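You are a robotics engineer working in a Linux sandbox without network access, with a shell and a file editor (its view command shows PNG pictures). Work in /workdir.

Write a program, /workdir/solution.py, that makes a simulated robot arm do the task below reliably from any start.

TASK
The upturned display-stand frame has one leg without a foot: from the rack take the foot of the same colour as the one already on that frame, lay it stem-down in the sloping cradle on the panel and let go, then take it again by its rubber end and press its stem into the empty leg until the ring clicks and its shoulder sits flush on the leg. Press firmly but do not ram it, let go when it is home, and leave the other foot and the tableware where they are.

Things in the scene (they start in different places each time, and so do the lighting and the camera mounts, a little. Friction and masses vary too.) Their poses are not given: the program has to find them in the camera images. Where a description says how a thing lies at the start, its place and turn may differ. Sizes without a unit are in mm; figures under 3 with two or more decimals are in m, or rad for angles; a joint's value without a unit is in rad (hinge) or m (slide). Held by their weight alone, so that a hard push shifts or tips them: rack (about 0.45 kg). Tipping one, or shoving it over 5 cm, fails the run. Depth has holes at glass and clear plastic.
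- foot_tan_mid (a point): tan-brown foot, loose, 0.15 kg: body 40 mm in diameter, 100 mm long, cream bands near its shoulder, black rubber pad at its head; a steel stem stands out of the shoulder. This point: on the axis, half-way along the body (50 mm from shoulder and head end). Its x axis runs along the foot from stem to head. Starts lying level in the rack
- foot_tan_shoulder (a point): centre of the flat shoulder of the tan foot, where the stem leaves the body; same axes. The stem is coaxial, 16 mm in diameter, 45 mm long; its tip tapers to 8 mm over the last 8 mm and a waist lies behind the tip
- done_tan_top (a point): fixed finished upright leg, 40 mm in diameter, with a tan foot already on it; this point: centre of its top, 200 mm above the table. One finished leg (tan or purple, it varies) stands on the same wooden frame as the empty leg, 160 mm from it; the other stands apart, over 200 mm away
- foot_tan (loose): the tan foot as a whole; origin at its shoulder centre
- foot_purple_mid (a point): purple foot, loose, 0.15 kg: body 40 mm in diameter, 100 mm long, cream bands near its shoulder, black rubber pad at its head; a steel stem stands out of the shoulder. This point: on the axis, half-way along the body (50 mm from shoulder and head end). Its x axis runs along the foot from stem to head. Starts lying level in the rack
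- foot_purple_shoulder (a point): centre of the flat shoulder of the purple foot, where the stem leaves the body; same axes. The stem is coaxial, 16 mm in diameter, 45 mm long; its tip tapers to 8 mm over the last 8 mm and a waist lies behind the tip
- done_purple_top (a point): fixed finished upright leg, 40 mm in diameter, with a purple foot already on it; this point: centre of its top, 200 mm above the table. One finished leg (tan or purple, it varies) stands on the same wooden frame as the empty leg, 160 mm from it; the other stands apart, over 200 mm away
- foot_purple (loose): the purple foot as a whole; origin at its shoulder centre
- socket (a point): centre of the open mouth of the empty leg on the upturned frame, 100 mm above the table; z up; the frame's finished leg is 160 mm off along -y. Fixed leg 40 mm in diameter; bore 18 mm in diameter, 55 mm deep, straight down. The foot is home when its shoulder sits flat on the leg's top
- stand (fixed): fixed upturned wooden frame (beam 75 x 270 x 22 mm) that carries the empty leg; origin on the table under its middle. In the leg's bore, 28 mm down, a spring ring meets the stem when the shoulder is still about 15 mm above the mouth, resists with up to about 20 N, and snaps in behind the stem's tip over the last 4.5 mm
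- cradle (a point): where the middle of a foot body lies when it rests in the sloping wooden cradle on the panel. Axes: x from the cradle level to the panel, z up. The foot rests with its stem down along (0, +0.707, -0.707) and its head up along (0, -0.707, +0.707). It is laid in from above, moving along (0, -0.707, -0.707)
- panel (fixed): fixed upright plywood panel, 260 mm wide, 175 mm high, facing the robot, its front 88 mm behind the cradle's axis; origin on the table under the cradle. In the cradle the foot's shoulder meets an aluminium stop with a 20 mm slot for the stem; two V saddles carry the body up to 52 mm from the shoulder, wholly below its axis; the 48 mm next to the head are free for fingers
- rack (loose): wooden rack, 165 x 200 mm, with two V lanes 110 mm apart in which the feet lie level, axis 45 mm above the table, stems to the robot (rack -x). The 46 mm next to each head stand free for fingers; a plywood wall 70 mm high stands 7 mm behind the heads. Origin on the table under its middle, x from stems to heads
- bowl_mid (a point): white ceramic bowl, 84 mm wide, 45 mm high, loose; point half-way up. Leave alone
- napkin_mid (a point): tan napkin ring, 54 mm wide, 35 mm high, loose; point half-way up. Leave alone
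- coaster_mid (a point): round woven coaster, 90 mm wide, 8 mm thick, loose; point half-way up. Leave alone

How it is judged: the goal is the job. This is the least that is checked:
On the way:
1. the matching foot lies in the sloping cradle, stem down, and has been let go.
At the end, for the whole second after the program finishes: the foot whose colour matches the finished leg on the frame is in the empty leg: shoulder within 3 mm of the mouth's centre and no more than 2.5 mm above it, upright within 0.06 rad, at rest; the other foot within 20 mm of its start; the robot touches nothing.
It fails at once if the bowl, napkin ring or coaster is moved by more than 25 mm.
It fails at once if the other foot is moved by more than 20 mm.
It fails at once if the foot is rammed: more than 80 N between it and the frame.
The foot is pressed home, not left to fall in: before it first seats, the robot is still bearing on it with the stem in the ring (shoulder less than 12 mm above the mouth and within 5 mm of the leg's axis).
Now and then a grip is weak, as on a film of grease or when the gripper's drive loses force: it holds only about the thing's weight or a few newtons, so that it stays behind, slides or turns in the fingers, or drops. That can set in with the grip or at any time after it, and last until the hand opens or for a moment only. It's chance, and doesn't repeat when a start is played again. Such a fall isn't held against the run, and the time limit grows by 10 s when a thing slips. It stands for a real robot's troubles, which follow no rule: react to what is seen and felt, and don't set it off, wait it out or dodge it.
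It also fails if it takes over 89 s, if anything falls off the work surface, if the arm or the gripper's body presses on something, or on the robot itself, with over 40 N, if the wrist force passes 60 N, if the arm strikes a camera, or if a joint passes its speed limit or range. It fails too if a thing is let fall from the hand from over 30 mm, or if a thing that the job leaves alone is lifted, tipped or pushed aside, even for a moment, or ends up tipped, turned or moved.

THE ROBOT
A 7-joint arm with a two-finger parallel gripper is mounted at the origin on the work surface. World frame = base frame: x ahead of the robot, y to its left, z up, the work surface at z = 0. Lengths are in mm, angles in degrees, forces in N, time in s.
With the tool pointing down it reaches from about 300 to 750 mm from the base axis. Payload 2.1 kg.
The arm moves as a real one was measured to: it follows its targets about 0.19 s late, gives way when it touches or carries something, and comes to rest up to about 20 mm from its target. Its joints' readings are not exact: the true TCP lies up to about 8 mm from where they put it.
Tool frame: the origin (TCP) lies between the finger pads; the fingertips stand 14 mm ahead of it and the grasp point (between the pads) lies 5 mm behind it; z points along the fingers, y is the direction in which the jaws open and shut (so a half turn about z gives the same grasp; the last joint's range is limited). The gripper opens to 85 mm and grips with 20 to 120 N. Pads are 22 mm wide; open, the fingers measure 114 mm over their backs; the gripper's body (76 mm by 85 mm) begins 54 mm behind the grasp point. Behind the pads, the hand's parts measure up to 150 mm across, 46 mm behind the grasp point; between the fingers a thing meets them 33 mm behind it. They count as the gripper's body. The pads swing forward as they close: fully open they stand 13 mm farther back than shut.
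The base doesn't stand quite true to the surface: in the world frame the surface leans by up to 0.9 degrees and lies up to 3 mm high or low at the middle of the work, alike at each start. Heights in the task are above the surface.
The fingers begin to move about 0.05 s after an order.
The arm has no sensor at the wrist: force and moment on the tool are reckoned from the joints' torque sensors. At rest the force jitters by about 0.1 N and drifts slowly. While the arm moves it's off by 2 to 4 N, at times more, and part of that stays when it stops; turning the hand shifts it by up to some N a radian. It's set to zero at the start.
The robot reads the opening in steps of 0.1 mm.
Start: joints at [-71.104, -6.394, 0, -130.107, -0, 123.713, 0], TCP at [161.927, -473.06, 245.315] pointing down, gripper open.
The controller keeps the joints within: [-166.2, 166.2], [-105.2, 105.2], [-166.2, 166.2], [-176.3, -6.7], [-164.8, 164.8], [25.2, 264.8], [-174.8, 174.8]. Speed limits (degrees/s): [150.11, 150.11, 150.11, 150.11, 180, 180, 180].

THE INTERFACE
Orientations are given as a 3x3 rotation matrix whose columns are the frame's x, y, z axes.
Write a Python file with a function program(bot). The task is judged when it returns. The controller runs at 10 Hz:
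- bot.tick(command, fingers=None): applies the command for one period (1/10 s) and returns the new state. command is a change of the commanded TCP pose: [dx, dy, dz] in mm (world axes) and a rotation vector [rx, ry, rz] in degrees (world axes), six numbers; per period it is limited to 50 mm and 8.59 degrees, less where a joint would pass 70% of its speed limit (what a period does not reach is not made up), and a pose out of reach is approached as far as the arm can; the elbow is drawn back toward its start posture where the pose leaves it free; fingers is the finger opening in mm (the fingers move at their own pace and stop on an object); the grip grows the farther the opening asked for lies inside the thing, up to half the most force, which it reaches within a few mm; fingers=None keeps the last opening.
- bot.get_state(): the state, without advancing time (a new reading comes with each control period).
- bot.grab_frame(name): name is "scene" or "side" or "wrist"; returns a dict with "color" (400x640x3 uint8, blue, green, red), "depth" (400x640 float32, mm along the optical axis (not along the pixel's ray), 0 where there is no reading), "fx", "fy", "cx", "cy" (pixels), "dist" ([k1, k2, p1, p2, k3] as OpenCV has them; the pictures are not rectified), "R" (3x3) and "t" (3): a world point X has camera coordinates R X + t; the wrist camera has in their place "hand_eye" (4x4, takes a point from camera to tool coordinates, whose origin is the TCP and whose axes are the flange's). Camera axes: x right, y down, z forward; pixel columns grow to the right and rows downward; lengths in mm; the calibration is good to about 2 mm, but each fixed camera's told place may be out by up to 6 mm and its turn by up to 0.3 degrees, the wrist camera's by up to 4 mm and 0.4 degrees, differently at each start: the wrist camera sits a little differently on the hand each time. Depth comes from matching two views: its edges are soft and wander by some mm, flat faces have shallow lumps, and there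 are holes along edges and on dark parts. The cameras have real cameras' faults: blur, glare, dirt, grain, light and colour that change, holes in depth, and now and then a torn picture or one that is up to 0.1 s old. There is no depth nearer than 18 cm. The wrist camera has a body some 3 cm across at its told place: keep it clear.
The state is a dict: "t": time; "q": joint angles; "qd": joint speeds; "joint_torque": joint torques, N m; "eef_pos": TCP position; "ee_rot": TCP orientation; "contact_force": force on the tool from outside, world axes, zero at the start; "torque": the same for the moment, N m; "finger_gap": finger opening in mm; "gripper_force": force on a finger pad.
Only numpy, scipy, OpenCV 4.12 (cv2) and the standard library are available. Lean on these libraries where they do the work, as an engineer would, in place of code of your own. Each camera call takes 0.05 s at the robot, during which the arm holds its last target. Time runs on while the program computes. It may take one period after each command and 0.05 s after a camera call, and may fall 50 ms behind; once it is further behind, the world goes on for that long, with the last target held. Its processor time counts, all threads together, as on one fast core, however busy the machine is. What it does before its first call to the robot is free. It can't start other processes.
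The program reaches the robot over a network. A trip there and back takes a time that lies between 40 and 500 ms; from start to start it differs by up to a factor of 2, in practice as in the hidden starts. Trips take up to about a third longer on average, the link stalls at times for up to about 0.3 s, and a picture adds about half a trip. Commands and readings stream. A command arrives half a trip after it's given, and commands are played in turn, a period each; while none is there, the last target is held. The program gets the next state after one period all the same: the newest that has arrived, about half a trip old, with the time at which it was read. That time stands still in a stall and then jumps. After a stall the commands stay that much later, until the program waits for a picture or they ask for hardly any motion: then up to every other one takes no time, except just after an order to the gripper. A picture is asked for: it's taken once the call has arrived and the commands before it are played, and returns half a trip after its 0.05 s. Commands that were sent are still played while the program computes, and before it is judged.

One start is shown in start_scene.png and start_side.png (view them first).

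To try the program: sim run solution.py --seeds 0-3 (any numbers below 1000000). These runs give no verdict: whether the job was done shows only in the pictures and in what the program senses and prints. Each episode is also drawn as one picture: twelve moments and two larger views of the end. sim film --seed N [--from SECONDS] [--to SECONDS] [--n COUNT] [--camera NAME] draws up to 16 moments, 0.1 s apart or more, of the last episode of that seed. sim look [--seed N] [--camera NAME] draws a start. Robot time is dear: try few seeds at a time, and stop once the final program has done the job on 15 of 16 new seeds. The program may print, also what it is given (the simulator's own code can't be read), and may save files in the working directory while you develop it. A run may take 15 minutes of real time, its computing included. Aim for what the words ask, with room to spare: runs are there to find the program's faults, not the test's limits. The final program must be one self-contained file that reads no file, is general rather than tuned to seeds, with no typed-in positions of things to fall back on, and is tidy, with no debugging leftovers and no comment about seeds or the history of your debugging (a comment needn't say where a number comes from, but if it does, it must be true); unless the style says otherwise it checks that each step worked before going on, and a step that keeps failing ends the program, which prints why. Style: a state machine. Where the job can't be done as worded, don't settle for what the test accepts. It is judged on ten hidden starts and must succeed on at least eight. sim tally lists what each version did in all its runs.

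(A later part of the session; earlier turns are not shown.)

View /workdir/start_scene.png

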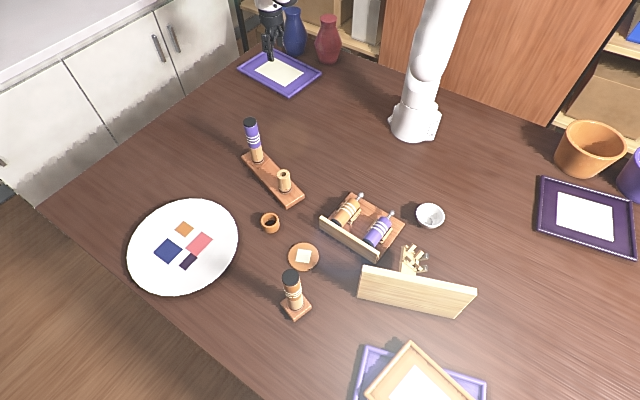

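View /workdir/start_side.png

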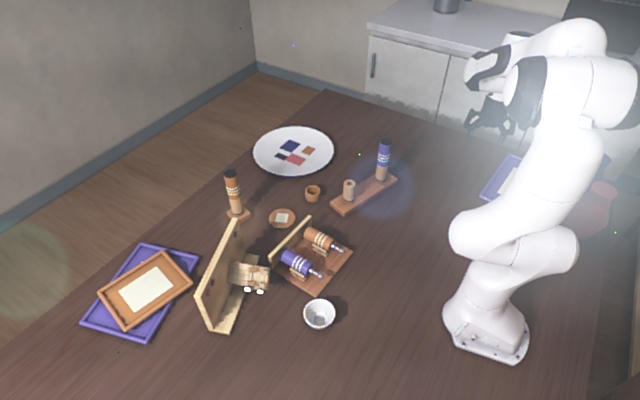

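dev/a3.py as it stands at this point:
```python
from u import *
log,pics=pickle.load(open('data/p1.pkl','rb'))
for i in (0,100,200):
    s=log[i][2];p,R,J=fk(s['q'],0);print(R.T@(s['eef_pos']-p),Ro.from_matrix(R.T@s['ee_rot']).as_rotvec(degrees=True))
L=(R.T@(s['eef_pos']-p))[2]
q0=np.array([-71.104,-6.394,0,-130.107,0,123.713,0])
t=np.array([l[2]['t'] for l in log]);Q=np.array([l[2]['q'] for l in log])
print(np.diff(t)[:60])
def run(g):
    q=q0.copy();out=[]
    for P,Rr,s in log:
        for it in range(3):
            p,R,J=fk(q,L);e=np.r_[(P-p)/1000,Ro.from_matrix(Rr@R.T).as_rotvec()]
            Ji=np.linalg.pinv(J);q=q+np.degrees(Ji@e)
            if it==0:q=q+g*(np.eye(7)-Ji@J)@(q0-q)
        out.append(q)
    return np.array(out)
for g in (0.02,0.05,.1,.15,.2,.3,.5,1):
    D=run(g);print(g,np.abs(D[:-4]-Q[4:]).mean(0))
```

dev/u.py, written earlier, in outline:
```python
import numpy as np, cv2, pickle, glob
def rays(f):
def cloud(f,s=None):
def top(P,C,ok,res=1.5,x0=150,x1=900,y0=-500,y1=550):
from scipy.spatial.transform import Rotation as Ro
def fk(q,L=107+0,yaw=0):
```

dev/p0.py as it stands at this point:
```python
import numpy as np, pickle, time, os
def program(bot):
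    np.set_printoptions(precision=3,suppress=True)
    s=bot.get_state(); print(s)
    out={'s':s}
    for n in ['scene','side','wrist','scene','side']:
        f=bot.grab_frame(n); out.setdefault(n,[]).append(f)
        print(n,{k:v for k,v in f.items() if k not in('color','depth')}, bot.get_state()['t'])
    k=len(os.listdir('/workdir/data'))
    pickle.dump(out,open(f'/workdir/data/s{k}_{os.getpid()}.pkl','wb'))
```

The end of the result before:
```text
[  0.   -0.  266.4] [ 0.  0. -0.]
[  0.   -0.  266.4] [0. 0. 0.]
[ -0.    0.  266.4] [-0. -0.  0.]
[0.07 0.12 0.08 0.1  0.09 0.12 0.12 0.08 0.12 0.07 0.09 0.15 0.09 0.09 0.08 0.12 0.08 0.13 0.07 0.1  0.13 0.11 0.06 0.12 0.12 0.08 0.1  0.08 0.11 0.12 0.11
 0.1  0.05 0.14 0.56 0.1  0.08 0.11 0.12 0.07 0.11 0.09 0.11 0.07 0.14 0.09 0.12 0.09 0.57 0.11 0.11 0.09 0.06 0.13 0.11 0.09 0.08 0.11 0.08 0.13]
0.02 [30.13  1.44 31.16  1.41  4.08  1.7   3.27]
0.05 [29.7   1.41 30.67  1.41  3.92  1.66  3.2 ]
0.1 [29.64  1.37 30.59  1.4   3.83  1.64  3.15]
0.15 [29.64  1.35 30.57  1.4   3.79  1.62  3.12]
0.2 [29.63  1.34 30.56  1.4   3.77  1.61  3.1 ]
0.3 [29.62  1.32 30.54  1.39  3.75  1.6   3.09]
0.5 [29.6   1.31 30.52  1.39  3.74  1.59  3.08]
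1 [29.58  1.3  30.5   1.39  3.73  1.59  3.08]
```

```bash
cd /workdir; cat >> dev/a3.py <<'E'
def run(g,mode):
    q=q0.copy();out=[]
    for P,Rr,s in log:
        for it in range(3):
            p,R,J=fk(q,L);e=np.r_[(P-p)/1000,Ro.from_matrix(Rr@R.T).as_rotvec()]
            Ji=np.linalg.pinv(J);q=q+np.degrees(Ji@e)
            if it==0:q=q+g*(np.eye(7)-Ji@J)@((q0-q)*np.array(mode))
        out.append(q)
    return np.array(out)
for mode in ([0,0,1,0,0,0,0],[0,1,1,1,0,0,0],[0,1,1,1,1,1,0]):
  for g in (0.05,.08,.1,.12,.15,.2,.3):
    D=run(g,mode);print(mode,g,np.abs(D[:-4]-Q[4:]).mean(0))
D=run(.1,[0,0,1,0,0,0,0])
plot([(f'q{j+1} err, vel',t[4:],np.c_[np.clip(D[:-4,j]-Q[4:,j],-2,2),np.clip(np.diff(Q[3:,j])*2,-1,1)]) for j in range(7)])
E
python3 dev/a3.py | tail -21
```

View /workdir/m.png

```text
[0, 0, 1, 0, 0, 0, 0] 0.05 [1.82 1.35 1.8  1.39 1.08 1.47 1.58]
[0, 0, 1, 0, 0, 0, 0] 0.08 [1.84 1.34 1.47 1.39 0.9  1.46 1.57]
[0, 0, 1, 0, 0, 0, 0] 0.1 [2.4  1.34 2.05 1.39 0.86 1.45 1.57]
[0, 0, 1, 0, 0, 0, 0] 0.12 [2.8  1.34 2.47 1.39 0.84 1.45 1.57]
[0, 0, 1, 0, 0, 0, 0] 0.15 [3.23 1.34 2.91 1.38 0.83 1.45 1.57]
[0, 0, 1, 0, 0, 0, 0] 0.2 [3.69 1.34 3.37 1.38 0.84 1.45 1.58]
[0, 0, 1, 0, 0, 0, 0] 0.3 [4.18 1.34 3.84 1.38 0.85 1.44 1.58]
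[0, 1, 1, 1, 0, 0, 0] 0.05 [1.73 1.35 1.69 1.39 1.07 1.47 1.58]
[0, 1, 1, 1, 0, 0, 0] 0.08 [1.82 1.34 1.44 1.39 0.9  1.45 1.57]
[0, 1, 1, 1, 0, 0, 0] 0.1 [2.37 1.34 2.01 1.39 0.85 1.45 1.57]
[0, 1, 1, 1, 0, 0, 0] 0.12 [2.77 1.34 2.43 1.38 0.83 1.45 1.57]
[0, 1, 1, 1, 0, 0, 0] 0.15 [3.2  1.34 2.87 1.38 0.83 1.45 1.57]
[0, 1, 1, 1, 0, 0, 0] 0.2 [3.66 1.34 3.33 1.38 0.83 1.44 1.57]
[0, 1, 1, 1, 0, 0, 0] 0.3 [4.15 1.34 3.81 1.38 0.84 1.44 1.57]
[0, 1, 1, 1, 1, 1, 0] 0.05 [1.31 1.35 1.21 1.39 1.04 1.46 1.59]
[0, 1, 1, 1, 1, 1, 0] 0.08 [1.49 1.34 1.22 1.38 0.93 1.44 1.61]
[0, 1, 1, 1, 1, 1, 0] 0.1 [2.13 1.34 1.91 1.38 0.91 1.43 1.62]
[0, 1, 1, 1, 1, 1, 0] 0.12 [2.62 1.34 2.41 1.38 0.9  1.43 1.62]
[0, 1, 1, 1, 1, 1, 0] 0.15 [3.17 1.34 2.96 1.38 0.91 1.42 1.63]
[0, 1, 1, 1, 1, 1, 0] 0.2 [3.76 1.34 3.55 1.38 0.93 1.41 1.64]
[0, 1, 1, 1, 1, 1, 0] 0.3 [4.4  1.34 4.17 1.38 0.94 1.4  1.64]
```

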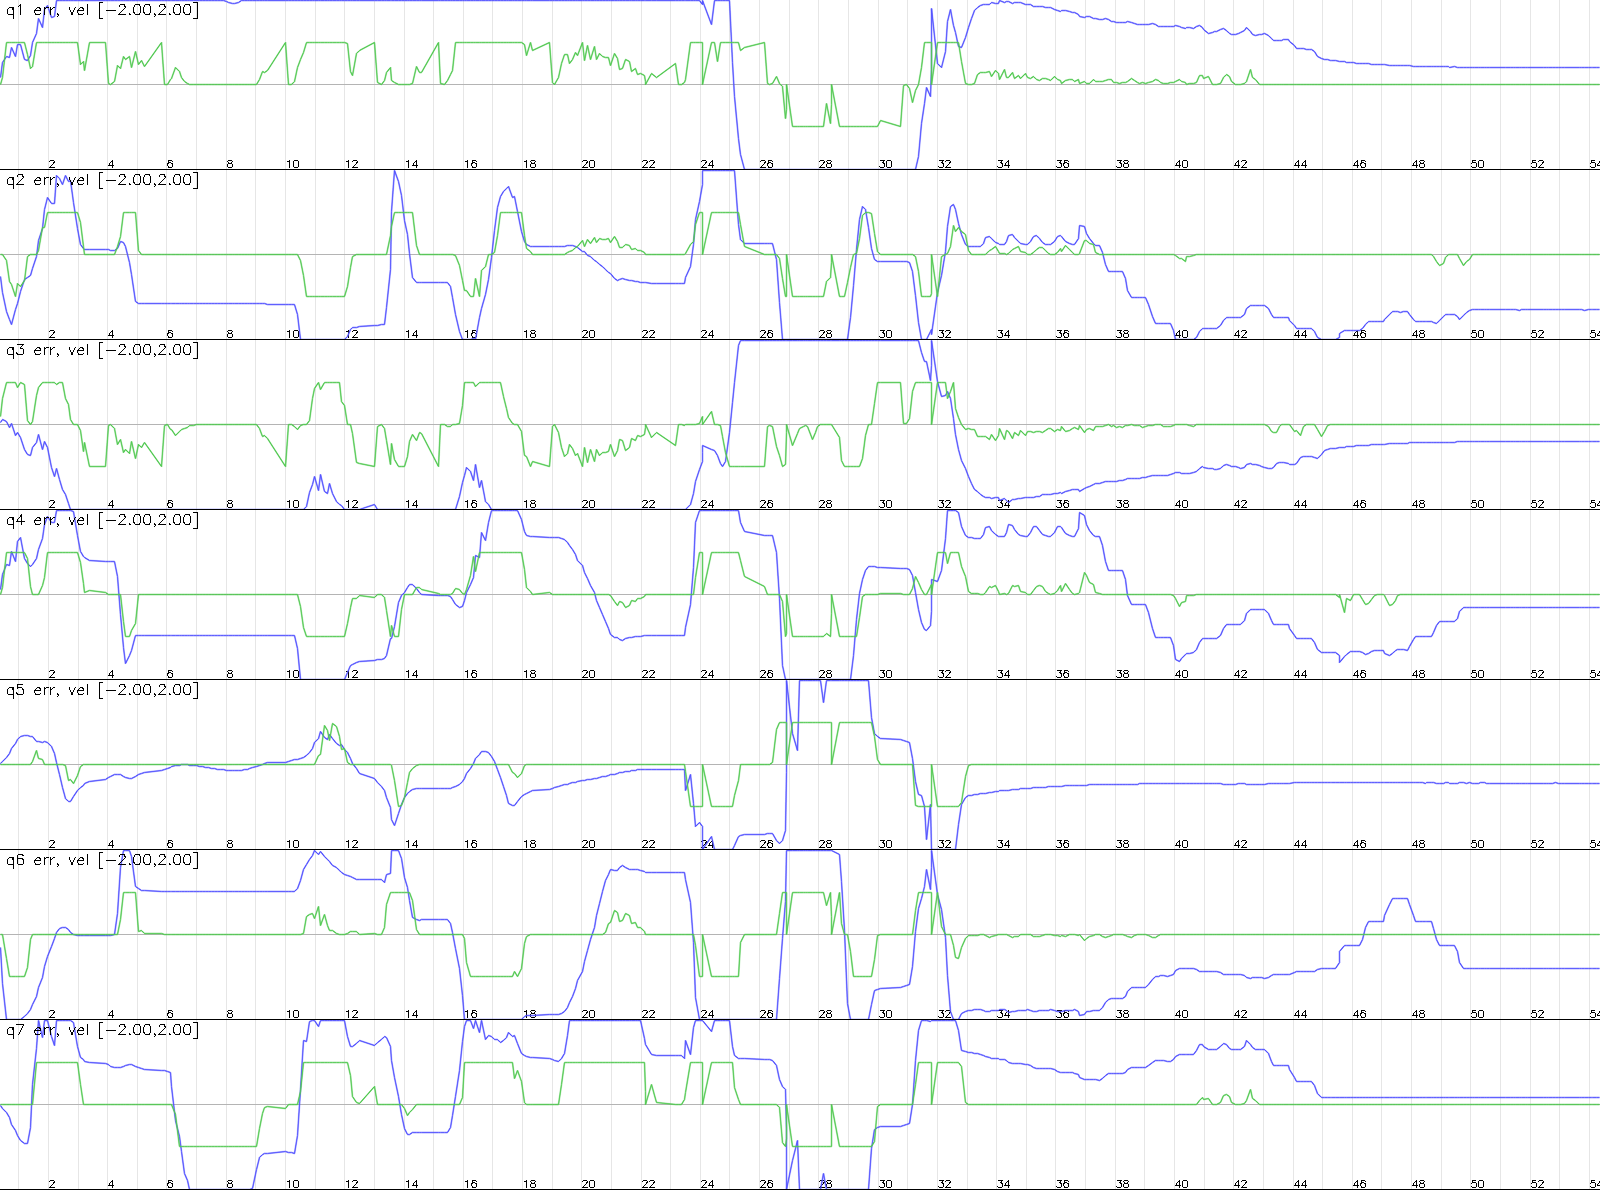

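```bash
cd /workdir; cat > dev/p2.py <<'E'
import numpy as np, pickle
from scipy.spatial.transform import Rotation as Ro
DH=[(0,333,0),(0,0,-90),(0,316,90),(82.5,0,90),(-82.5,384,-90),(0,0,90),(88,0,90)]
def jac(q):
    T=np.eye(4);ax=[];o=[]
    for (a,d,al),th in zip(DH,np.radians(q)):
        ca,sa=np.cos(np.radians(al)),np.sin(np.radians(al));c,s=np.cos(th),np.sin(th)
        T=T@np.array([[c,-s,0,a],[s*ca,c*ca,-sa,-d*sa],[s*sa,c*sa,ca,d*ca],[0,0,0,1]])
        ax.append(T[:3,2]);o.append(T[:3,3])
    p=T[:3,3]+T[:3,2]*266.4
    return np.array([np.r_[np.cross(a,p-b)*np.pi/180,a] for a,b in zip(ax,o)]).T
def down(yaw,tilt=0):
    return (Ro.from_euler('z',yaw,degrees=True)*Ro.from_euler('y',tilt,degrees=True)).as_matrix()@np.diag([1.,-1,-1])
def program(bot):
    np.set_printoptions(precision=2,suppress=True,linewidth=150)
    s=bot.get_state()
    S={'p':np.array([161.927,-473.06,245.315]),'R':down(-71.104)}
    log=[]
    def tick(p,R,d=np.zeros(6)):
        p2=p+d[:3];R2=Ro.from_rotvec(d[3:],degrees=True).as_matrix()@R
        c=np.r_[p2-S['p'],Ro.from_matrix(R2@S['R'].T).as_rotvec(degrees=True)]
        s=bot.tick(c);S['p']=p2;S['R']=R2;log.append((p2,R2,s,p,R));return s
    def move(p,R,hold=8,v=250,w=50):
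        p=np.array(p,float);p0=S['p'];R0=S['R'];rv=Ro.from_matrix(R@R0.T).as_rotvec()
        n=int(max(np.linalg.norm(p-p0)/v,np.degrees(np.linalg.norm(rv))/w)*15)+3
        for i in range(1,n+1):
            u=i/n;u=u*u*(3-2*u)
            tick(p0+u*(p-p0),Ro.from_rotvec(rv*u).as_matrix()@R0)
        for i in range(hold): s=tick(p,R)
    move([450,-200,300],down(-30),20)
    P=np.array([450,-200,300.]);R=down(-30)
    J=jac(log[-1][2]['q'])
    for amp,per,pat in ((1,1,[.4,.8,.4,1,-.5,-1.2,1]),(1.8,1,[.4,.8,.4,1,-.5,-1.2,1]),(1.2,2,[.4,.8,.4,1,-.5,-1.2,1]),(1.5,1,[.4,.8,.4,-1,.5,1.2,1])):
        d=J@np.array(pat)*amp;print(d);k=0
        for st in ([0,0,0],[3,0,0],[-3,0,0],[0,3,0],[0,-3,0],[0,0,3],[0,0,-3],[0,0,0]):
            for i in range(16):
                k+=1;tick(P+st,R,d*(-1)**(k//per))
            E=np.array([np.r_[l[2]['eef_pos']-l[3],Ro.from_matrix(l[2]['ee_rot']@R.T).as_rotvec(degrees=True)] for l in log[-4:]])
            print(amp,per,st,E.mean(0),np.ptp(E,axis=0))
    pickle.dump(log,open('/workdir/data/p2.pkl','wb'))
E
sim run dev/p2.py --seeds 1-1
cat > dev/a4.py <<'E'
from u import *
log=pickle.load(open('data/p2.pkl','rb'))[40:]
t=[l[2]['t'] for l in log]
Q=np.array([l[2]['q'] for l in log])
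plot([(a,t,[[l[2]['eef_pos'][i],l[3][i]]-log[0][3][i] for l in log]) for i,a in enumerate('xyz')]+[('rot',t,[Ro.from_matrix(l[2]['ee_rot']@l[4].T).as_rotvec(degrees=True) for l in log]),('q',t,np.clip(Q-Q[-1],-1.5,1.5)),('F',t,[l[2]['contact_force'] for l in log])])
E
python3 dev/a4.py
```

View /workdir/m.png

```text
seed 1: ran (57.39 s)
  peaks (forces smoothed over 0.04 s; joint_speed as a share of its limit): {'wrist_N': 1.99, 'joint_speed': 0.12}
  printed:
    [ 2.43  4.98 -0.61  0.1   1.08  0.06]
    1 1 [0, 0, 0] [ 0.4   1.01 -5.94  0.48 -0.37  0.65] [0.13 0.32 0.05 0.03 0.07 0.04]
    1 1 [3, 0, 0] [-0.01  1.16 -5.84  0.53 -0.26  0.63] [0.22 0.22 0.04 0.02 0.02 0.02]
    1 1 [-3, 0, 0] [ 4.58 -0.84 -5.65  0.59 -0.14  0.47] [0.21 0.46 0.05 0.01 0.03 0.07]
    1 1 [0, 3, 0] [ 2.88 -0.22 -5.63  0.64 -0.1   0.62] [0.14 0.29 0.04 0.01 0.01 0.04]
    1 1 [0, -3, 0] [ 0.85  1.29 -5.93  0.63 -0.05  0.17] [0.2  0.43 0.08 0.01 0.01 0.07]
    1 1 [0, 0, 3] [ 2.16  0.33 -7.82  0.61 -0.09  0.46] [0.04 0.14 0.09 0.01 0.01 0.01]
    1 1 [0, 0, -3] [ 1.98  0.49 -3.33  0.71  0.08  0.46] [0.24 0.56 0.24 0.01 0.03 0.07]
    1 1 [0, 0, 0] [ 2.05  0.61 -6.54  0.73  0.09  0.48] [0.21 0.49 0.04 0.01 0.01 0.06]
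    [ 4.37  8.96 -1.09  0.18  1.94  0.11]
    1.8 1 [0, 0, 0] [ 2.16  0.83 -5.75  0.67  0.12  0.43] [0.18 1.07 0.27 0.04 0.12 0.11]
    1.8 1 [3, 0, 0] [ 1.37  1.06 -5.85  0.6   0.1   0.44] [0.25 1.04 0.31 0.03 0.13 0.1 ]
    1.8 1 [-3, 0, 0] [ 4.56  0.09 -4.92  0.63  0.2   0.19] [0.4  1.06 0.33 0.03 0.11 0.11]
    1.8 1 [0, 3, 0] [ 2.78 -0.08 -5.21  0.54  0.18  0.45] [0.12 0.82 0.29 0.03 0.1  0.08]
    1.8 1 [0, -3, 0] [ 2.01  1.54 -5.76  0.56  0.15 -0.04] [0.19 0.88 0.31 0.04 0.12 0.1 ]
    1.8 1 [0, 0, 3] [ 2.37  0.67 -6.02  0.53  0.23  0.21] [0.13 0.92 0.15 0.03 0.1  0.1 ]
    1.8 1 [0, 0, -3] [ 3.08 -0.06 -4.56  0.52  0.17  0.16] [0.26 0.94 0.59 0.03 0.1  0.1 ]
    1.8 1 [0, 0, 0] [ 2.54  0.45 -5.78  0.53  0.21  0.19] [0.29 0.83 0.2  0.03 0.1  0.09]
    [ 2.91  5.97 -0.73  0.12  1.29  0.07]
    1.2 2 [0, 0, 0] [ 2.63  0.16 -5.37  0.56  0.16  0.13] [1.55 4.22 0.39 0.05 0.12 0.53]
    1.2 2 [3, 0, 0] [ 1.3   1.05 -6.04  0.58  0.1   0.26] [0.92 2.87 0.3  0.04 0.11 0.35]
    1.2 2 [-3, 0, 0] [ 4.63  0.42 -4.54  0.67  0.18  0.05] [1.17 2.89 0.29 0.03 0.11 0.36]
    1.2 2 [0, 3, 0] [ 3.28  0.59 -4.84  0.62  0.15  0.33] [1.23 3.54 0.39 0.05 0.12 0.43]
    1.2 2 [0, -3, 0] [ 1.97  1.53 -5.88  0.59  0.11 -0.23] [1.59 4.31 0.32 0.05 0.12 0.54]
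    1.2 2 [0, 0, 3] [ 1.18 -1.31 -5.66  0.55  0.01 -0.24] [0.61 1.32 0.11 0.02 0.02 0.17]
    1.2 2 [0, 0, -3] [ 3.22  0.8  -4.53  0.57  0.15  0.08] [1.19 3.14 0.15 0.04 0.07 0.39]
    1.2 2 [0, 0, 0] [ 2.38  0.94 -6.04  0.58  0.15  0.05] [1.55 4.07 0.41 0.05 0.11 0.51]
    [  3.19  12.03 -19.78   1.04   0.52  -0.71]
    1.5 1 [0, 0, 0] [ 2.71 -1.19 -5.62  0.09  0.29  0.26] [0.32 0.82 0.89 0.08 0.08 0.03]
    1.5 1 [3, 0, 0] [ 2.71 -1.59 -5.16  0.04  0.22  0.26] [0.63 1.25 1.61 0.12 0.16 0.05]
    1.5 1 [-3, 0, 0] [ 3.64 -1.4  -5.37  0.05  0.3   0.06] [0.57 0.76 0.66 0.08 0.05 0.02]
    1.5 1 [0, 3, 0] [ 2.67 -1.4  -5.38  0.08  0.28  0.29] [0.25 0.73 0.92 0.08 0.1  0.05]
    1.5 1 [0, -3, 0] [ 2.86 -0.78 -5.42  0.02  0.29 -0.09] [0.36 0.5  0.95 0.06 0.12 0.06]
    1.5 1 [0, 0, 3] [ 3.82 -1.17 -6.51 -0.01  0.09  0.17] [0.18 0.3  0.63 0.02 0.07 0.03]
    1.5 1 [0, 0, -3] [ 1.4  -0.23 -5.57  0.24  0.65  0.15] [0.37 0.47 1.04 0.04 0.13 0.05]
    1.5 1 [0, 0, 0] [ 2.82 -1.09 -5.49  0.07  0.31  0.14] [0.32 0.69 0.91 0.08 0.1  0.04]
seed 1 drawn, picture: /workdir/pics/film_3_1.png
1 run
```

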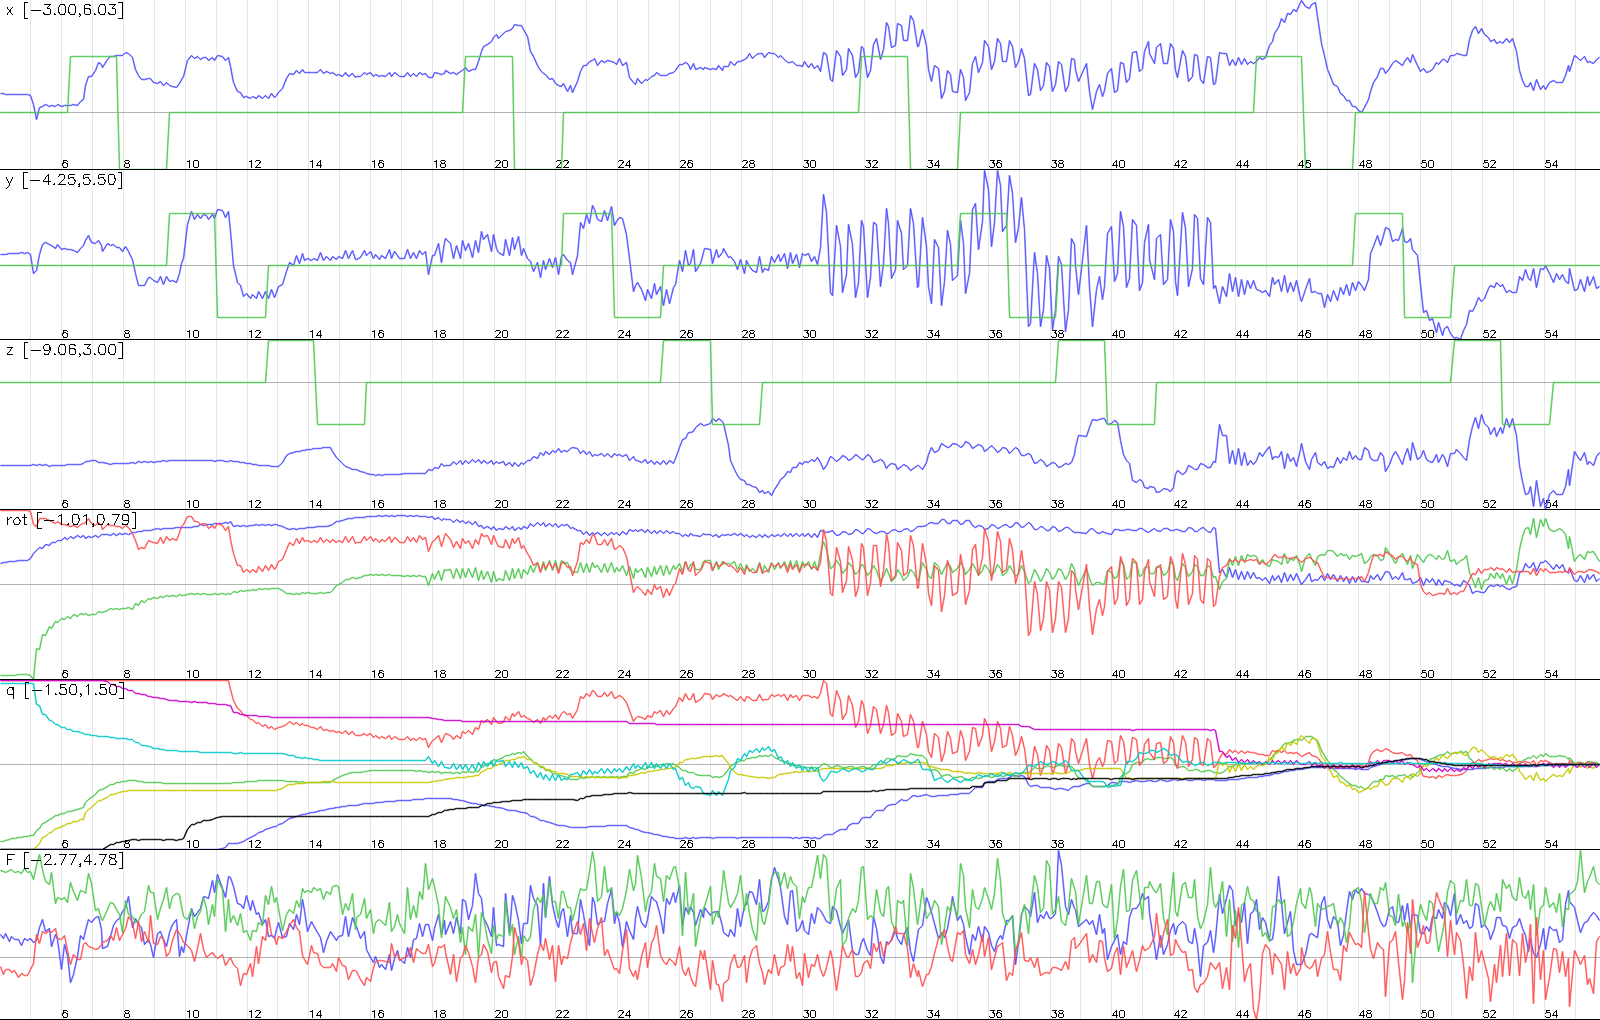

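```bash
cd /workdir; cat > dev/a5.py <<'E'
from u import *
Kq=np.diag([40,30,50,25,35,25,10.]);Kx=np.diag([750,750,750,15,15,15.])
log=pickle.load(open('data/p2.pkl','rb'))
q=log[200][2]['q'];print(q)
for L in (107,266.4):
    J=fk(q,L)[2];Kp=Kq+J.T@Kx@J;Jt=fk(q,266.4)[2]
    print('L',L,'cart stiffness',np.linalg.inv((Jt@np.linalg.inv(Kp)@Jt.T)[:3,:3]))
    for amp,pat in ((1,[.4,.8,.4,1,-.5,-1.2,1]),(1.8,[.4,.8,.4,1,-.5,-1.2,1]),(1.5,[.4,.8,.4,-1,.5,1.2,1])):
        dq=np.linalg.pinv(Jt)@Jt@np.radians(pat)*amp;print('tau',Kp@dq, 'Kq only',Kq@dq)
Q=np.array([l[2]['qd'] for l in log]);n0=len(log)-512
for k in range(4):print('qd rms',Q[n0+128*k+20:n0+128*k+128].std(0))
# static torques of the first probe
log,pics=pickle.load(open('data/p1.pkl','rb'))
for L in (107,):
  for i in range(330,len(log)-30,8):
    P,R,s=log[i];e=np.r_[(P-s['eef_pos'])/1000,Ro.from_matrix(R@s['ee_rot'].T).as_rotvec()]
    Jt=fk(s['q'],266.4)[2];J=fk(s['q'],L)[2];dq=np.linalg.pinv(Jt)@e
    print(i,np.degrees(dq),(Kq+J.T@Kx@J)@dq,s['q']-log[i-8][2]['q'])
E
python3 dev/a5.py
```

```text
[ -24.89   -9.6     1.03 -126.07    0.76  116.08    5.27]
L 107 cart stiffness [[ 633.6    -7.76 -154.74]
 [  -7.76  618.01   66.93]
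 [-154.74   66.93  910.06]]
tau [ 2.64  1.17  2.98  0.42 -0.13 -0.59  0.17] Kq only [ 0.19  0.42  0.45  0.44 -0.29 -0.52  0.17]
tau [ 4.74  2.1   5.37  0.76 -0.24 -1.07  0.3 ] Kq only [ 0.35  0.75  0.81  0.79 -0.53 -0.94  0.31]
tau [ 4.36  8.31  4.66 -7.79  1.15 -0.73  0.44] Kq only [ 0.38  0.63  0.57 -0.65  0.46  0.79  0.26]
L 266.4 cart stiffness [[1006.47  -68.09  -78.71]
 [ -68.09  880.23   34.09]
 [ -78.71   34.09  888.08]]
tau [ 2.12  0.9   2.35  0.01  0.36 -0.8   0.17] Kq only [ 0.19  0.42  0.45  0.44 -0.29 -0.52  0.17]
tau [ 3.81  1.62  4.23  0.03  0.65 -1.44  0.3 ] Kq only [ 0.35  0.75  0.81  0.79 -0.53 -0.94  0.31]
tau [ 4.95  8.32  5.02 -8.39  2.57 -1.16  0.44] Kq only [ 0.38  0.63  0.57 -0.65  0.46  0.79  0.26]
qd rms [0.65 0.27 1.07 0.26 0.18 0.18 0.29]
qd rms [0.28 0.52 2.4  0.38 0.19 1.45 0.1 ]
qd rms [0.39 0.52 3.5  0.2  0.11 0.71 0.07]
qd rms [0.25 1.42 1.75 3.21 1.12 0.7  0.11]
330 [ 0.23 -0.41  0.1   0.55 -0.63 -1.6   0.85] [ 1.28 -2.77  1.18  1.96 -0.38 -0.57  0.2 ] [ 0.26  0.64 -0.4   0.81 -0.   -0.17 -0.  ]
338 [ 0.23 -1.03  0.1  -0.25 -0.59 -1.33  0.97] [ 1.31 -3.39  1.21  1.09 -0.33 -0.7   0.26] [ 0.29 -0.   -0.15 -0.    0.   -0.09 -0.  ]
346 [ 0.24 -1.65  0.1  -1.05 -0.56 -1.05  1.11] [ 1.34 -4.    1.23  0.21 -0.29 -0.82  0.32] [ 0.25 -0.   -0.11  0.   -0.   -0.1   0.  ]
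354 [ 0.25 -2.26  0.1  -1.84 -0.54 -0.77  1.24] [ 1.36 -4.63  1.24 -0.66 -0.25 -0.95  0.38] [ 0.23  0.   -0.09 -0.    0.   -0.09  0.  ]
362 [ 0.38 -1.77  0.2  -1.09 -0.55 -0.85  1.63] [ 2.37 -4.63  2.25  0.66 -0.15 -0.59  0.48] [ 0.2  -0.23 -0.06 -0.41 -0.   -0.    0.  ]
370 [ 0.38 -1.5   0.19 -0.74 -0.56 -0.93  1.74] [ 2.3  -4.37  2.17  1.07 -0.15 -0.5   0.53] [ 0.39 -0.   -0.01  0.    0.    0.    0.27]
378 [ 0.38 -1.23  0.2  -0.39 -0.57 -1.01  1.75] [ 2.32 -4.14  2.18  1.51 -0.15 -0.4   0.53] [ 0.37  0.   -0.    0.   -0.   -0.    0.37]
386 [-0.02 -1.5  -0.14 -0.74 -0.52 -0.94  0.99] [-1.06 -4.37 -1.16  1.09 -0.38 -0.49  0.4 ] [ 0.36 -0.    0.   -0.    0.    0.    0.37]
394 [-0.06 -1.76 -0.15 -1.08 -0.49 -0.86  0.59] [-1.23 -4.61 -1.3   0.67 -0.42 -0.58  0.25] [-0.   -0.   -0.33 -0.   -0.   -0.   -0.  ]
402 [-0.11 -2.03 -0.17 -1.42 -0.47 -0.79  0.2 ] [-1.47 -4.85 -1.53  0.26 -0.46 -0.68  0.1 ] [-0.    0.   -0.31 -0.    0.    0.   -0.  ]
410 [ 0.03 -1.81 -0.03 -1.74 -0.46 -0.23  0.19] [-0.08 -3.03 -0.13 -1.26 -0.39 -0.7   0.02] [ 0.   -0.   -0.29 -0.   -0.   -0.   -0.  ]
418 [ 0.03 -1.59 -0.03 -1.7  -0.46  0.32  0.19] [-0.08 -2.47 -0.14 -1.25 -0.39 -0.31  0.02] [ 0.    0.   -0.   -0.37  0.   -0.    0.  ]
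426 [ 0.04 -1.36 -0.02 -1.67 -0.46  0.87  0.19] [-0.07 -1.85 -0.13 -1.32 -0.39  0.05  0.02] [-0.    0.   -0.   -0.35 -0.   -0.   -0.  ]
434 [ 0.03 -1.6  -0.03 -1.01 -0.46  0.31  0.19] [-0.09 -4.84 -0.14  1.62 -0.39  0.45  0.02] [ 0.    0.    0.   -0.34 -0.    0.    0.  ]
442 [ 0.03 -1.82 -0.03 -0.69 -0.46 -0.24  0.19] [-0.08 -6.65 -0.13  3.12 -0.39  0.47  0.02] [-0. -0.  0. -0.  0.  0.  0.]
450 [ 0.03 -1.66 -0.02 -0.35 -0.46 -0.8   0.2 ] [-0.09 -6.55 -0.14  3.36 -0.39  0.19  0.02] [ 0.   -0.38  0.   -0.   -0.   -0.   -0.  ]
```

```bash
cd /workdir; cat > dev/a6.py <<'E'
from u import *
import itertools
Kq=np.diag([40,30,50,25,35,25,10.]);Kx=np.diag([750,750,750,15,15,15.])
qs=[[-36,8,0,-125,0,133,30],[-12,12,0,-135,0,147,0],[45,35,-2,-100,-34,100,133],[5,15,-8,-125,47,115,53],[22,5,0,-117,0,122,103]]
tau=np.array([2.6,3.5,2.6,4,.9,1.3,.8])
for sg in itertools.product((1,-1),repeat=5):
    s=np.array([1,sg[0],1,*sg[1:]]);o=[]
    for q in qs:
        J=fk(q,107)[2];Kp=Kq+J.T@Kx@J;p,R,Jt=fk(q,266.4)
        dq=np.linalg.solve(Kp,tau*s);d=Jt@dq;o.append(np.linalg.norm(d[:3])*1000)
        if q is qs[1]:d1=np.degrees(dq)
    if max(o)<21:print(s,np.array(o),d1)
E
python3 dev/a6.py
```

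```text
[ 1  1  1  1  1 -1  1] [12.48 13.94  9.07 14.36 11.63] [ 0.5   3.    0.31  4.06  0.84 -3.5   1.89]
[ 1  1  1  1  1 -1 -1] [12.3  13.61  8.88 14.2  11.4 ] [ 0.39  3.    0.22  4.06  1.85 -3.5  -2.4 ]
[ 1  1  1  1 -1  1  1] [19.76 20.5  18.81 18.45 19.22] [ 0.39  3.2   0.31  3.01 -1.54  0.8   3.03]
[ 1  1  1  1 -1  1 -1] [19.72 20.38 18.96 18.78 19.18] [ 0.28  3.2   0.23  3.01 -0.53  0.8  -1.26]
[ 1  1  1  1 -1 -1  1] [ 9.97 11.95  9.19  9.77  8.83] [ 0.39  3.    0.31  4.06 -1.54 -3.5   3.03]
[ 1  1  1  1 -1 -1 -1] [ 9.88 11.75  9.63  9.84  8.74] [ 0.28  3.    0.23  4.06 -0.53 -3.5  -1.26]
[ 1  1  1 -1  1  1  1] [12.66 12.34 13.04 12.21 12.89] [ 0.5   0.48  0.31 -1.69  0.84  4.04  1.89]
[ 1  1  1 -1  1  1 -1] [12.48 11.98 12.11 12.66 12.69] [ 0.39  0.48  0.22 -1.69  1.85  4.04 -2.4 ]
[ 1  1  1 -1  1 -1  1] [13.5  13.9  13.13 11.8  13.27] [ 0.5   0.28  0.31 -0.63  0.84 -0.26  1.89]
[ 1  1  1 -1  1 -1 -1] [13.33 13.57 12.31 11.81 13.07] [ 0.39  0.28  0.22 -0.63  1.85 -0.26 -2.4 ]
[ 1  1  1 -1 -1  1  1] [10.19 10.04  8.78 13.36 10.44] [ 0.39  0.48  0.31 -1.69 -1.54  4.04  3.03]
[ 1  1  1 -1 -1  1 -1] [10.11  9.81  8.09 13.98 10.36] [ 0.28  0.48  0.23 -1.69 -0.53  4.04 -1.26]
[ 1  1  1 -1 -1 -1  1] [11.21 11.9   8.7  12.85 10.9 ] [ 0.39  0.28  0.31 -0.63 -1.54 -0.26  3.03]
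[ 1  1  1 -1 -1 -1 -1] [11.14 11.71  8.17 13.09 10.83] [ 0.28  0.28  0.23 -0.63 -0.53 -0.26 -1.26]
[ 1 -1  1  1  1  1  1] [13.5  13.9  11.76 13.11 13.27] [ 0.5  -0.28  0.31  0.63  0.84  0.26  1.89]
[ 1 -1  1  1  1  1 -1] [13.33 13.57 11.74 12.69 13.07] [ 0.39 -0.28  0.22  0.63  1.85  0.26 -2.4 ]
[ 1 -1  1  1  1 -1  1] [12.66 12.34 12.26 14.91 12.89] [ 0.5  -0.48  0.31  1.69  0.84 -4.04  1.89]
[ 1 -1  1  1  1 -1 -1] [12.48 11.98 12.34 14.18 12.69] [ 0.39 -0.48  0.22  1.69  1.85 -4.04 -2.4 ]
[ 1 -1  1  1 -1  1  1] [11.21 11.9  11.95  8.08 10.9 ] [ 0.39 -0.28  0.31  0.63 -1.54  0.26  3.03]
[ 1 -1  1  1 -1  1 -1] [11.14 11.71 12.4   7.79 10.83] [ 0.28 -0.28  0.23  0.63 -0.53  0.26 -1.26]
[ 1 -1  1  1 -1 -1  1] [10.19 10.04 12.29 10.62 10.44] [ 0.39 -0.48  0.31  1.69 -1.54 -4.04  3.03]
[ 1 -1  1  1 -1 -1 -1] [10.11  9.81 12.83  9.86 10.36] [ 0.28 -0.48  0.23  1.69 -0.53 -4.04 -1.26]
[ 1 -1  1 -1  1  1  1] [12.48 13.94 12.57  8.64 11.63] [ 0.5  -3.    0.31 -4.06  0.84  3.5   1.89]
[ 1 -1  1 -1  1  1 -1] [12.3  13.61 11.83  8.3  11.4 ] [ 0.39 -3.    0.22 -4.06  1.85  3.5  -2.4 ]
[ 1 -1  1 -1 -1  1  1] [ 9.97 11.95  7.96 10.25  8.83] [ 0.39 -3.    0.31 -4.06 -1.54  3.5   3.03]
[ 1 -1  1 -1 -1  1 -1] [ 9.88 11.75  7.56 10.26  8.74] [ 0.28 -3.    0.23 -4.06 -0.53  3.5  -1.26]
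[ 1 -1  1 -1 -1 -1  1] [19.76 20.5  18.43 19.6  19.22] [ 0.39 -3.2   0.31 -3.01 -1.54 -0.8   3.03]
[ 1 -1  1 -1 -1 -1 -1] [19.72 20.38 18.33 19.33 19.18] [ 0.28 -3.2   0.23 -3.01 -0.53 -0.8  -1.26]
```

```bash
cd /workdir; mkdir -p data/st; cat > dev/p0.py <<'E'
import pickle, time
def program(bot):
    out={'s':bot.get_state()}
    for n in ['wrist','scene','side']: out[n]=bot.grab_frame(n)
    print(bot.get_state()['t'])
    import os
    k=len(os.listdir('/workdir/data/st'))
    pickle.dump(out,open(f'/workdir/data/st/{k:02d}_{os.getpid()}.pkl','wb'))
E
sim run dev/p0.py --seeds 0-23 | grep -E "^seed.*ran" | cut -c1-60; ls data/st
cat > dev/a7.py <<'E'
from u import *
r=[]
for fn in sorted(glob.glob('data/st/*'))[:8]:
    f=pickle.load(open(fn,'rb'))['wrist']
    c=cv2.resize(f['color'][240:320,200:480],None,fx=3,fy=3,interpolation=cv2.INTER_CUBIC)
    m=cv2.resize((f['depth'][240:320,200:480]==0).astype(np.uint8),None,fx=3,fy=3,interpolation=cv2.INTER_NEAREST)
    cv2.drawContours(c,cv2.findContours(m,cv2.RETR_LIST,cv2.CHAIN_APPROX_NONE)[0],-1,(0,255,0),1)
    r.append(c)
cv2.imwrite('m.png',np.hstack([np.vstack(r[:4]),np.vstack(r[4:])]))
E
python3 dev/a7.py
```

View /workdir/m.png

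```text
seed 0: ran (2.52 s)
seed 1: ran (2.59 s, 0.06 s of it while the program computed
seed 2: ran (2.4 s)
seed 3: ran (2.53 s, 0.07 s of it while the program computed
seed 4: ran (2.97 s, 0.12 s of it while the program computed
seed 5: ran (2.81 s, 0.11 s of it while the program computed
seed 6: ran (2.25 s)
seed 7: ran (2.82 s)
seed 8: ran (2.63 s)
seed 9: ran (2.78 s)
seed 10: ran (2.54 s)
seed 11: ran (2.23 s)
seed 12: ran (2.4 s, 0.11 s of it while the program computed
seed 13: ran (2.39 s)
seed 14: ran (2.45 s, 0.11 s of it while the program compute
seed 15: ran (3.0 s)
seed 16: ran (2.88 s, 0.15 s of it while the program compute
seed 17: ran (2.58 s)
seed 18: ran (2.43 s)
seed 19: ran (2.34 s)
seed 20: ran (2.53 s, 0.07 s of it while the program compute
seed 21: ran (2.46 s)
seed 22: ran (2.53 s)
seed 23: ran (2.3 s)
00_3683.pkl
01_3684.pkl
02_3680.pkl
03_3678.pkl
04_4289.pkl
05_4292.pkl
06_4295.pkl
07_4298.pkl
08_4702.pkl
09_4802.pkl
10_4875.pkl
11_5009.pkl
12_5307.pkl
13_5432.pkl
14_5582.pkl
15_5665.pkl
16_5865.pkl
17_5918.pkl
18_6120.pkl
19_6272.pkl
20_6448.pkl
21_6627.pkl
22_6850.pkl
23_6979.pkl
```

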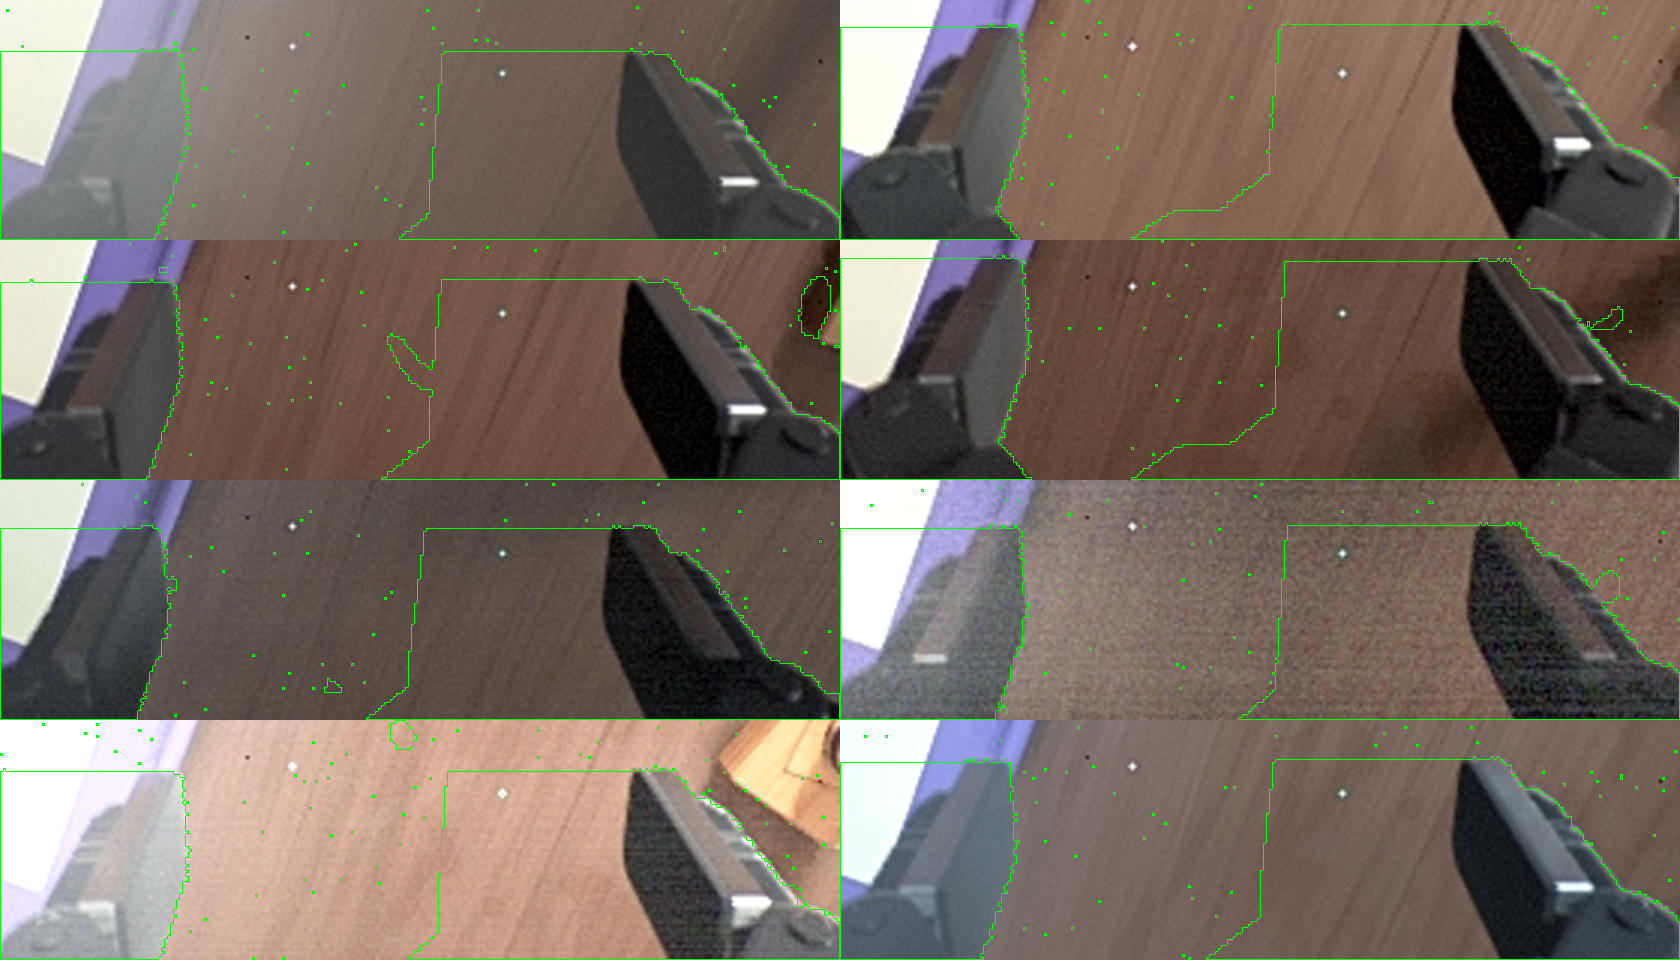

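```bash
cd /workdir; cat > dev/a8.py <<'E'
from u import *
def marks(depth):
    m=cv2.morphologyEx((depth==0).astype(np.uint8),cv2.MORPH_OPEN,np.ones((3,3),np.uint8))
    n,lab=cv2.connectedComponents(m);m=lab==lab[-1,320]
    vl=np.median(m[:,215:245].argmax(0));vr=np.median(m[:,375:405].argmax(0))
    ul=np.median([230+m[int(vl)+k,230:].argmin() for k in range(12,32)])
    ur=np.median([390+m[int(vr)+k,390:].argmin()-.9*(k-15) for k in range(2,30)])
    ur2=np.median([390+m[int(vr)+k,390:].argmin()-.65*(k-4) for k in range(1,8)])
    return vl,vr,ul,ur,ur2
A=[]
for fn in sorted(glob.glob('data/st/*')):
    d=pickle.load(open(fn,'rb'));f=d['wrist'];a=marks(f['depth']);A.append(a);print(fn[8:10],np.array(a),a[3]-a[2],a[4]-a[2],f['hand_eye'][:3,3],d['s']['finger_gap'])
A=np.array(A);print(A.mean(0),A.std(0))
log,pics=pickle.load(open('data/p1.pkl','rb'))
for n,f,s in pics[:9]:print(marks(f['depth']))
im=[]
for n,f,s in pics[9:]:
    c=f['color'].copy();cv2.drawContours(c,cv2.findContours((f['depth']==0).astype(np.uint8),cv2.RETR_LIST,cv2.CHAIN_APPROX_NONE)[0],-1,(0,255,0),1);im.append(c)
cv2.imwrite('m.png',np.vstack([np.hstack(im[:2]),np.hstack(im[2:])]))
print(f['hand_eye'].tolist())
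E
python3 dev/a8.py
```

View /workdir/m.png

```text
00 [257.  257.  262.  438.9 425.3] 176.89999999999998 163.3 [ -82.6     7.57 -128.35] 85.44600000000001
01 [254.  253.  260.  441.4 427. ] 181.39999999999998 167.0 [ -82.6     7.57 -128.35] 85.44600000000001
02 [256.   256.   256.   434.95 421.05] 178.95 165.05 [ -82.6     7.57 -128.35] 85.44600000000001
03 [257.   257.   262.   442.6  428.35] 180.60000000000002 166.35000000000002 [ -82.6     7.57 -128.35] 85.44600000000001
04 [249.   248.   262.   438.   423.95] 176.0 161.95 [ -82.6     7.57 -128.35] 85.44600000000001
05 [246.   247.   262.   441.75 427.35] 179.75 165.35000000000002 [ -82.6     7.57 -128.35] 85.44600000000001
06 [256.   255.   261.   444.6  430.35] 183.60000000000002 169.35000000000002 [ -82.6     7.57 -128.35] 85.44600000000001
07 [254.   253.   258.   438.25 424.35] 180.25 166.35000000000002 [ -82.6     7.57 -128.35] 85.44600000000001
08 [255.  255.  258.  437.4 423.3] 179.39999999999998 165.3 [ -82.6     7.57 -128.35] 85.44600000000001
09 [253.   253.   263.   443.35 429.35] 180.35000000000002 166.35000000000002 [ -82.6     7.57 -128.35] 85.44600000000001
10 [255.  255.  257.  433.5 419.7] 176.5 162.7 [ -82.6     7.57 -128.35] 85.44600000000001
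11 [256.   257.   263.   440.05 426.3 ] 177.05 163.3 [ -82.6     7.57 -128.35] 85.44600000000001
12 [253.   253.   259.   441.95 427.95] 182.95 168.95 [ -82.6     7.57 -128.35] 85.44600000000001
13 [254.   254.   263.   445.05 431.35] 182.05 168.35000000000002 [ -82.6     7.57 -128.35] 85.44600000000001
14 [256.   256.   262.   441.65 428.  ] 179.64999999999998 166.0 [ -82.6     7.57 -128.35] 85.44600000000001
15 [254.   254.   253.   435.05 421.  ] 182.05 168.0 [ -82.6     7.57 -128.35] 85.44600000000001
16 [258.   258.   259.   439.4  425.65] 180.39999999999998 166.64999999999998 [ -82.6     7.57 -128.35] 85.44600000000001
17 [250.   251.   258.   441.25 427.  ] 183.25 169.0 [ -82.6     7.57 -128.35] 85.44600000000001
18 [259.   259.   261.   441.95 428.3 ] 180.95 167.3 [ -82.6     7.57 -128.35] 85.44600000000001
19 [254.  255.  257.  435.6 422. ] 178.60000000000002 165.0 [ -82.6     7.56 -128.35] 85.44600000000001
20 [254.   253.   260.   441.05 427.3 ] 181.05 167.3 [ -82.6     7.57 -128.35] 85.44600000000001
21 [251.   251.   260.   441.   426.95] 181.0 166.95 [ -82.6     7.57 -128.35] 85.44600000000001
22 [254.   254.   262.   440.05 425.95] 178.05 163.95 [ -82.6     7.57 -128.35] 85.44600000000001
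23 [257.   257.   260.   442.55 428.35] 182.54999999999995 168.35000000000002 [ -82.6     7.57 -128.35] 85.44600000000001
[254.25 254.21 259.92 440.05 426.09] [2.89 2.86 2.5  3.01 2.95]
(np.float64(257.0), np.float64(257.0), np.float64(262.0), np.float64(442.65), np.float64(428.95))
(np.float64(257.0), np.float64(257.0), np.float64(262.5), np.float64(443.05), np.float64(428.35))
(np.float64(257.0), np.float64(257.0), np.float64(262.0), np.float64(443.05), np.float64(428.95))
(np.float64(257.0), np.float64(257.0), np.float64(262.0), np.float64(443.35), np.float64(428.7))
(np.float64(257.0), np.float64(257.0), np.float64(262.0), np.float64(442.7), np.float64(429.05))
(np.float64(257.0), np.float64(257.0), np.float64(262.0), np.float64(442.85), np.float64(428.65))
(np.float64(257.0), np.float64(257.0), np.float64(262.0), np.float64(442.70000000000005), np.float64(428.65))
(np.float64(257.0), np.float64(257.0), np.float64(262.0), np.float64(442.85), np.float64(429.7))
(np.float64(257.0), np.float64(257.0), np.float64(262.0), np.float64(442.75), np.float64(428.65))
[[0.0002792244808208822, 0.946656424132199, 0.3222445293297082, -82.60162807732252], [-0.9999999609613637, 0.0002609352523034202, 9.995029896010541e-05, 7.565629144345665], [1.0533635040414816e-05, -0.32224454465829194, 0.9466564600355348, -128.3530760973304], [0.0, 0.0, 0.0, 1.0]]
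```

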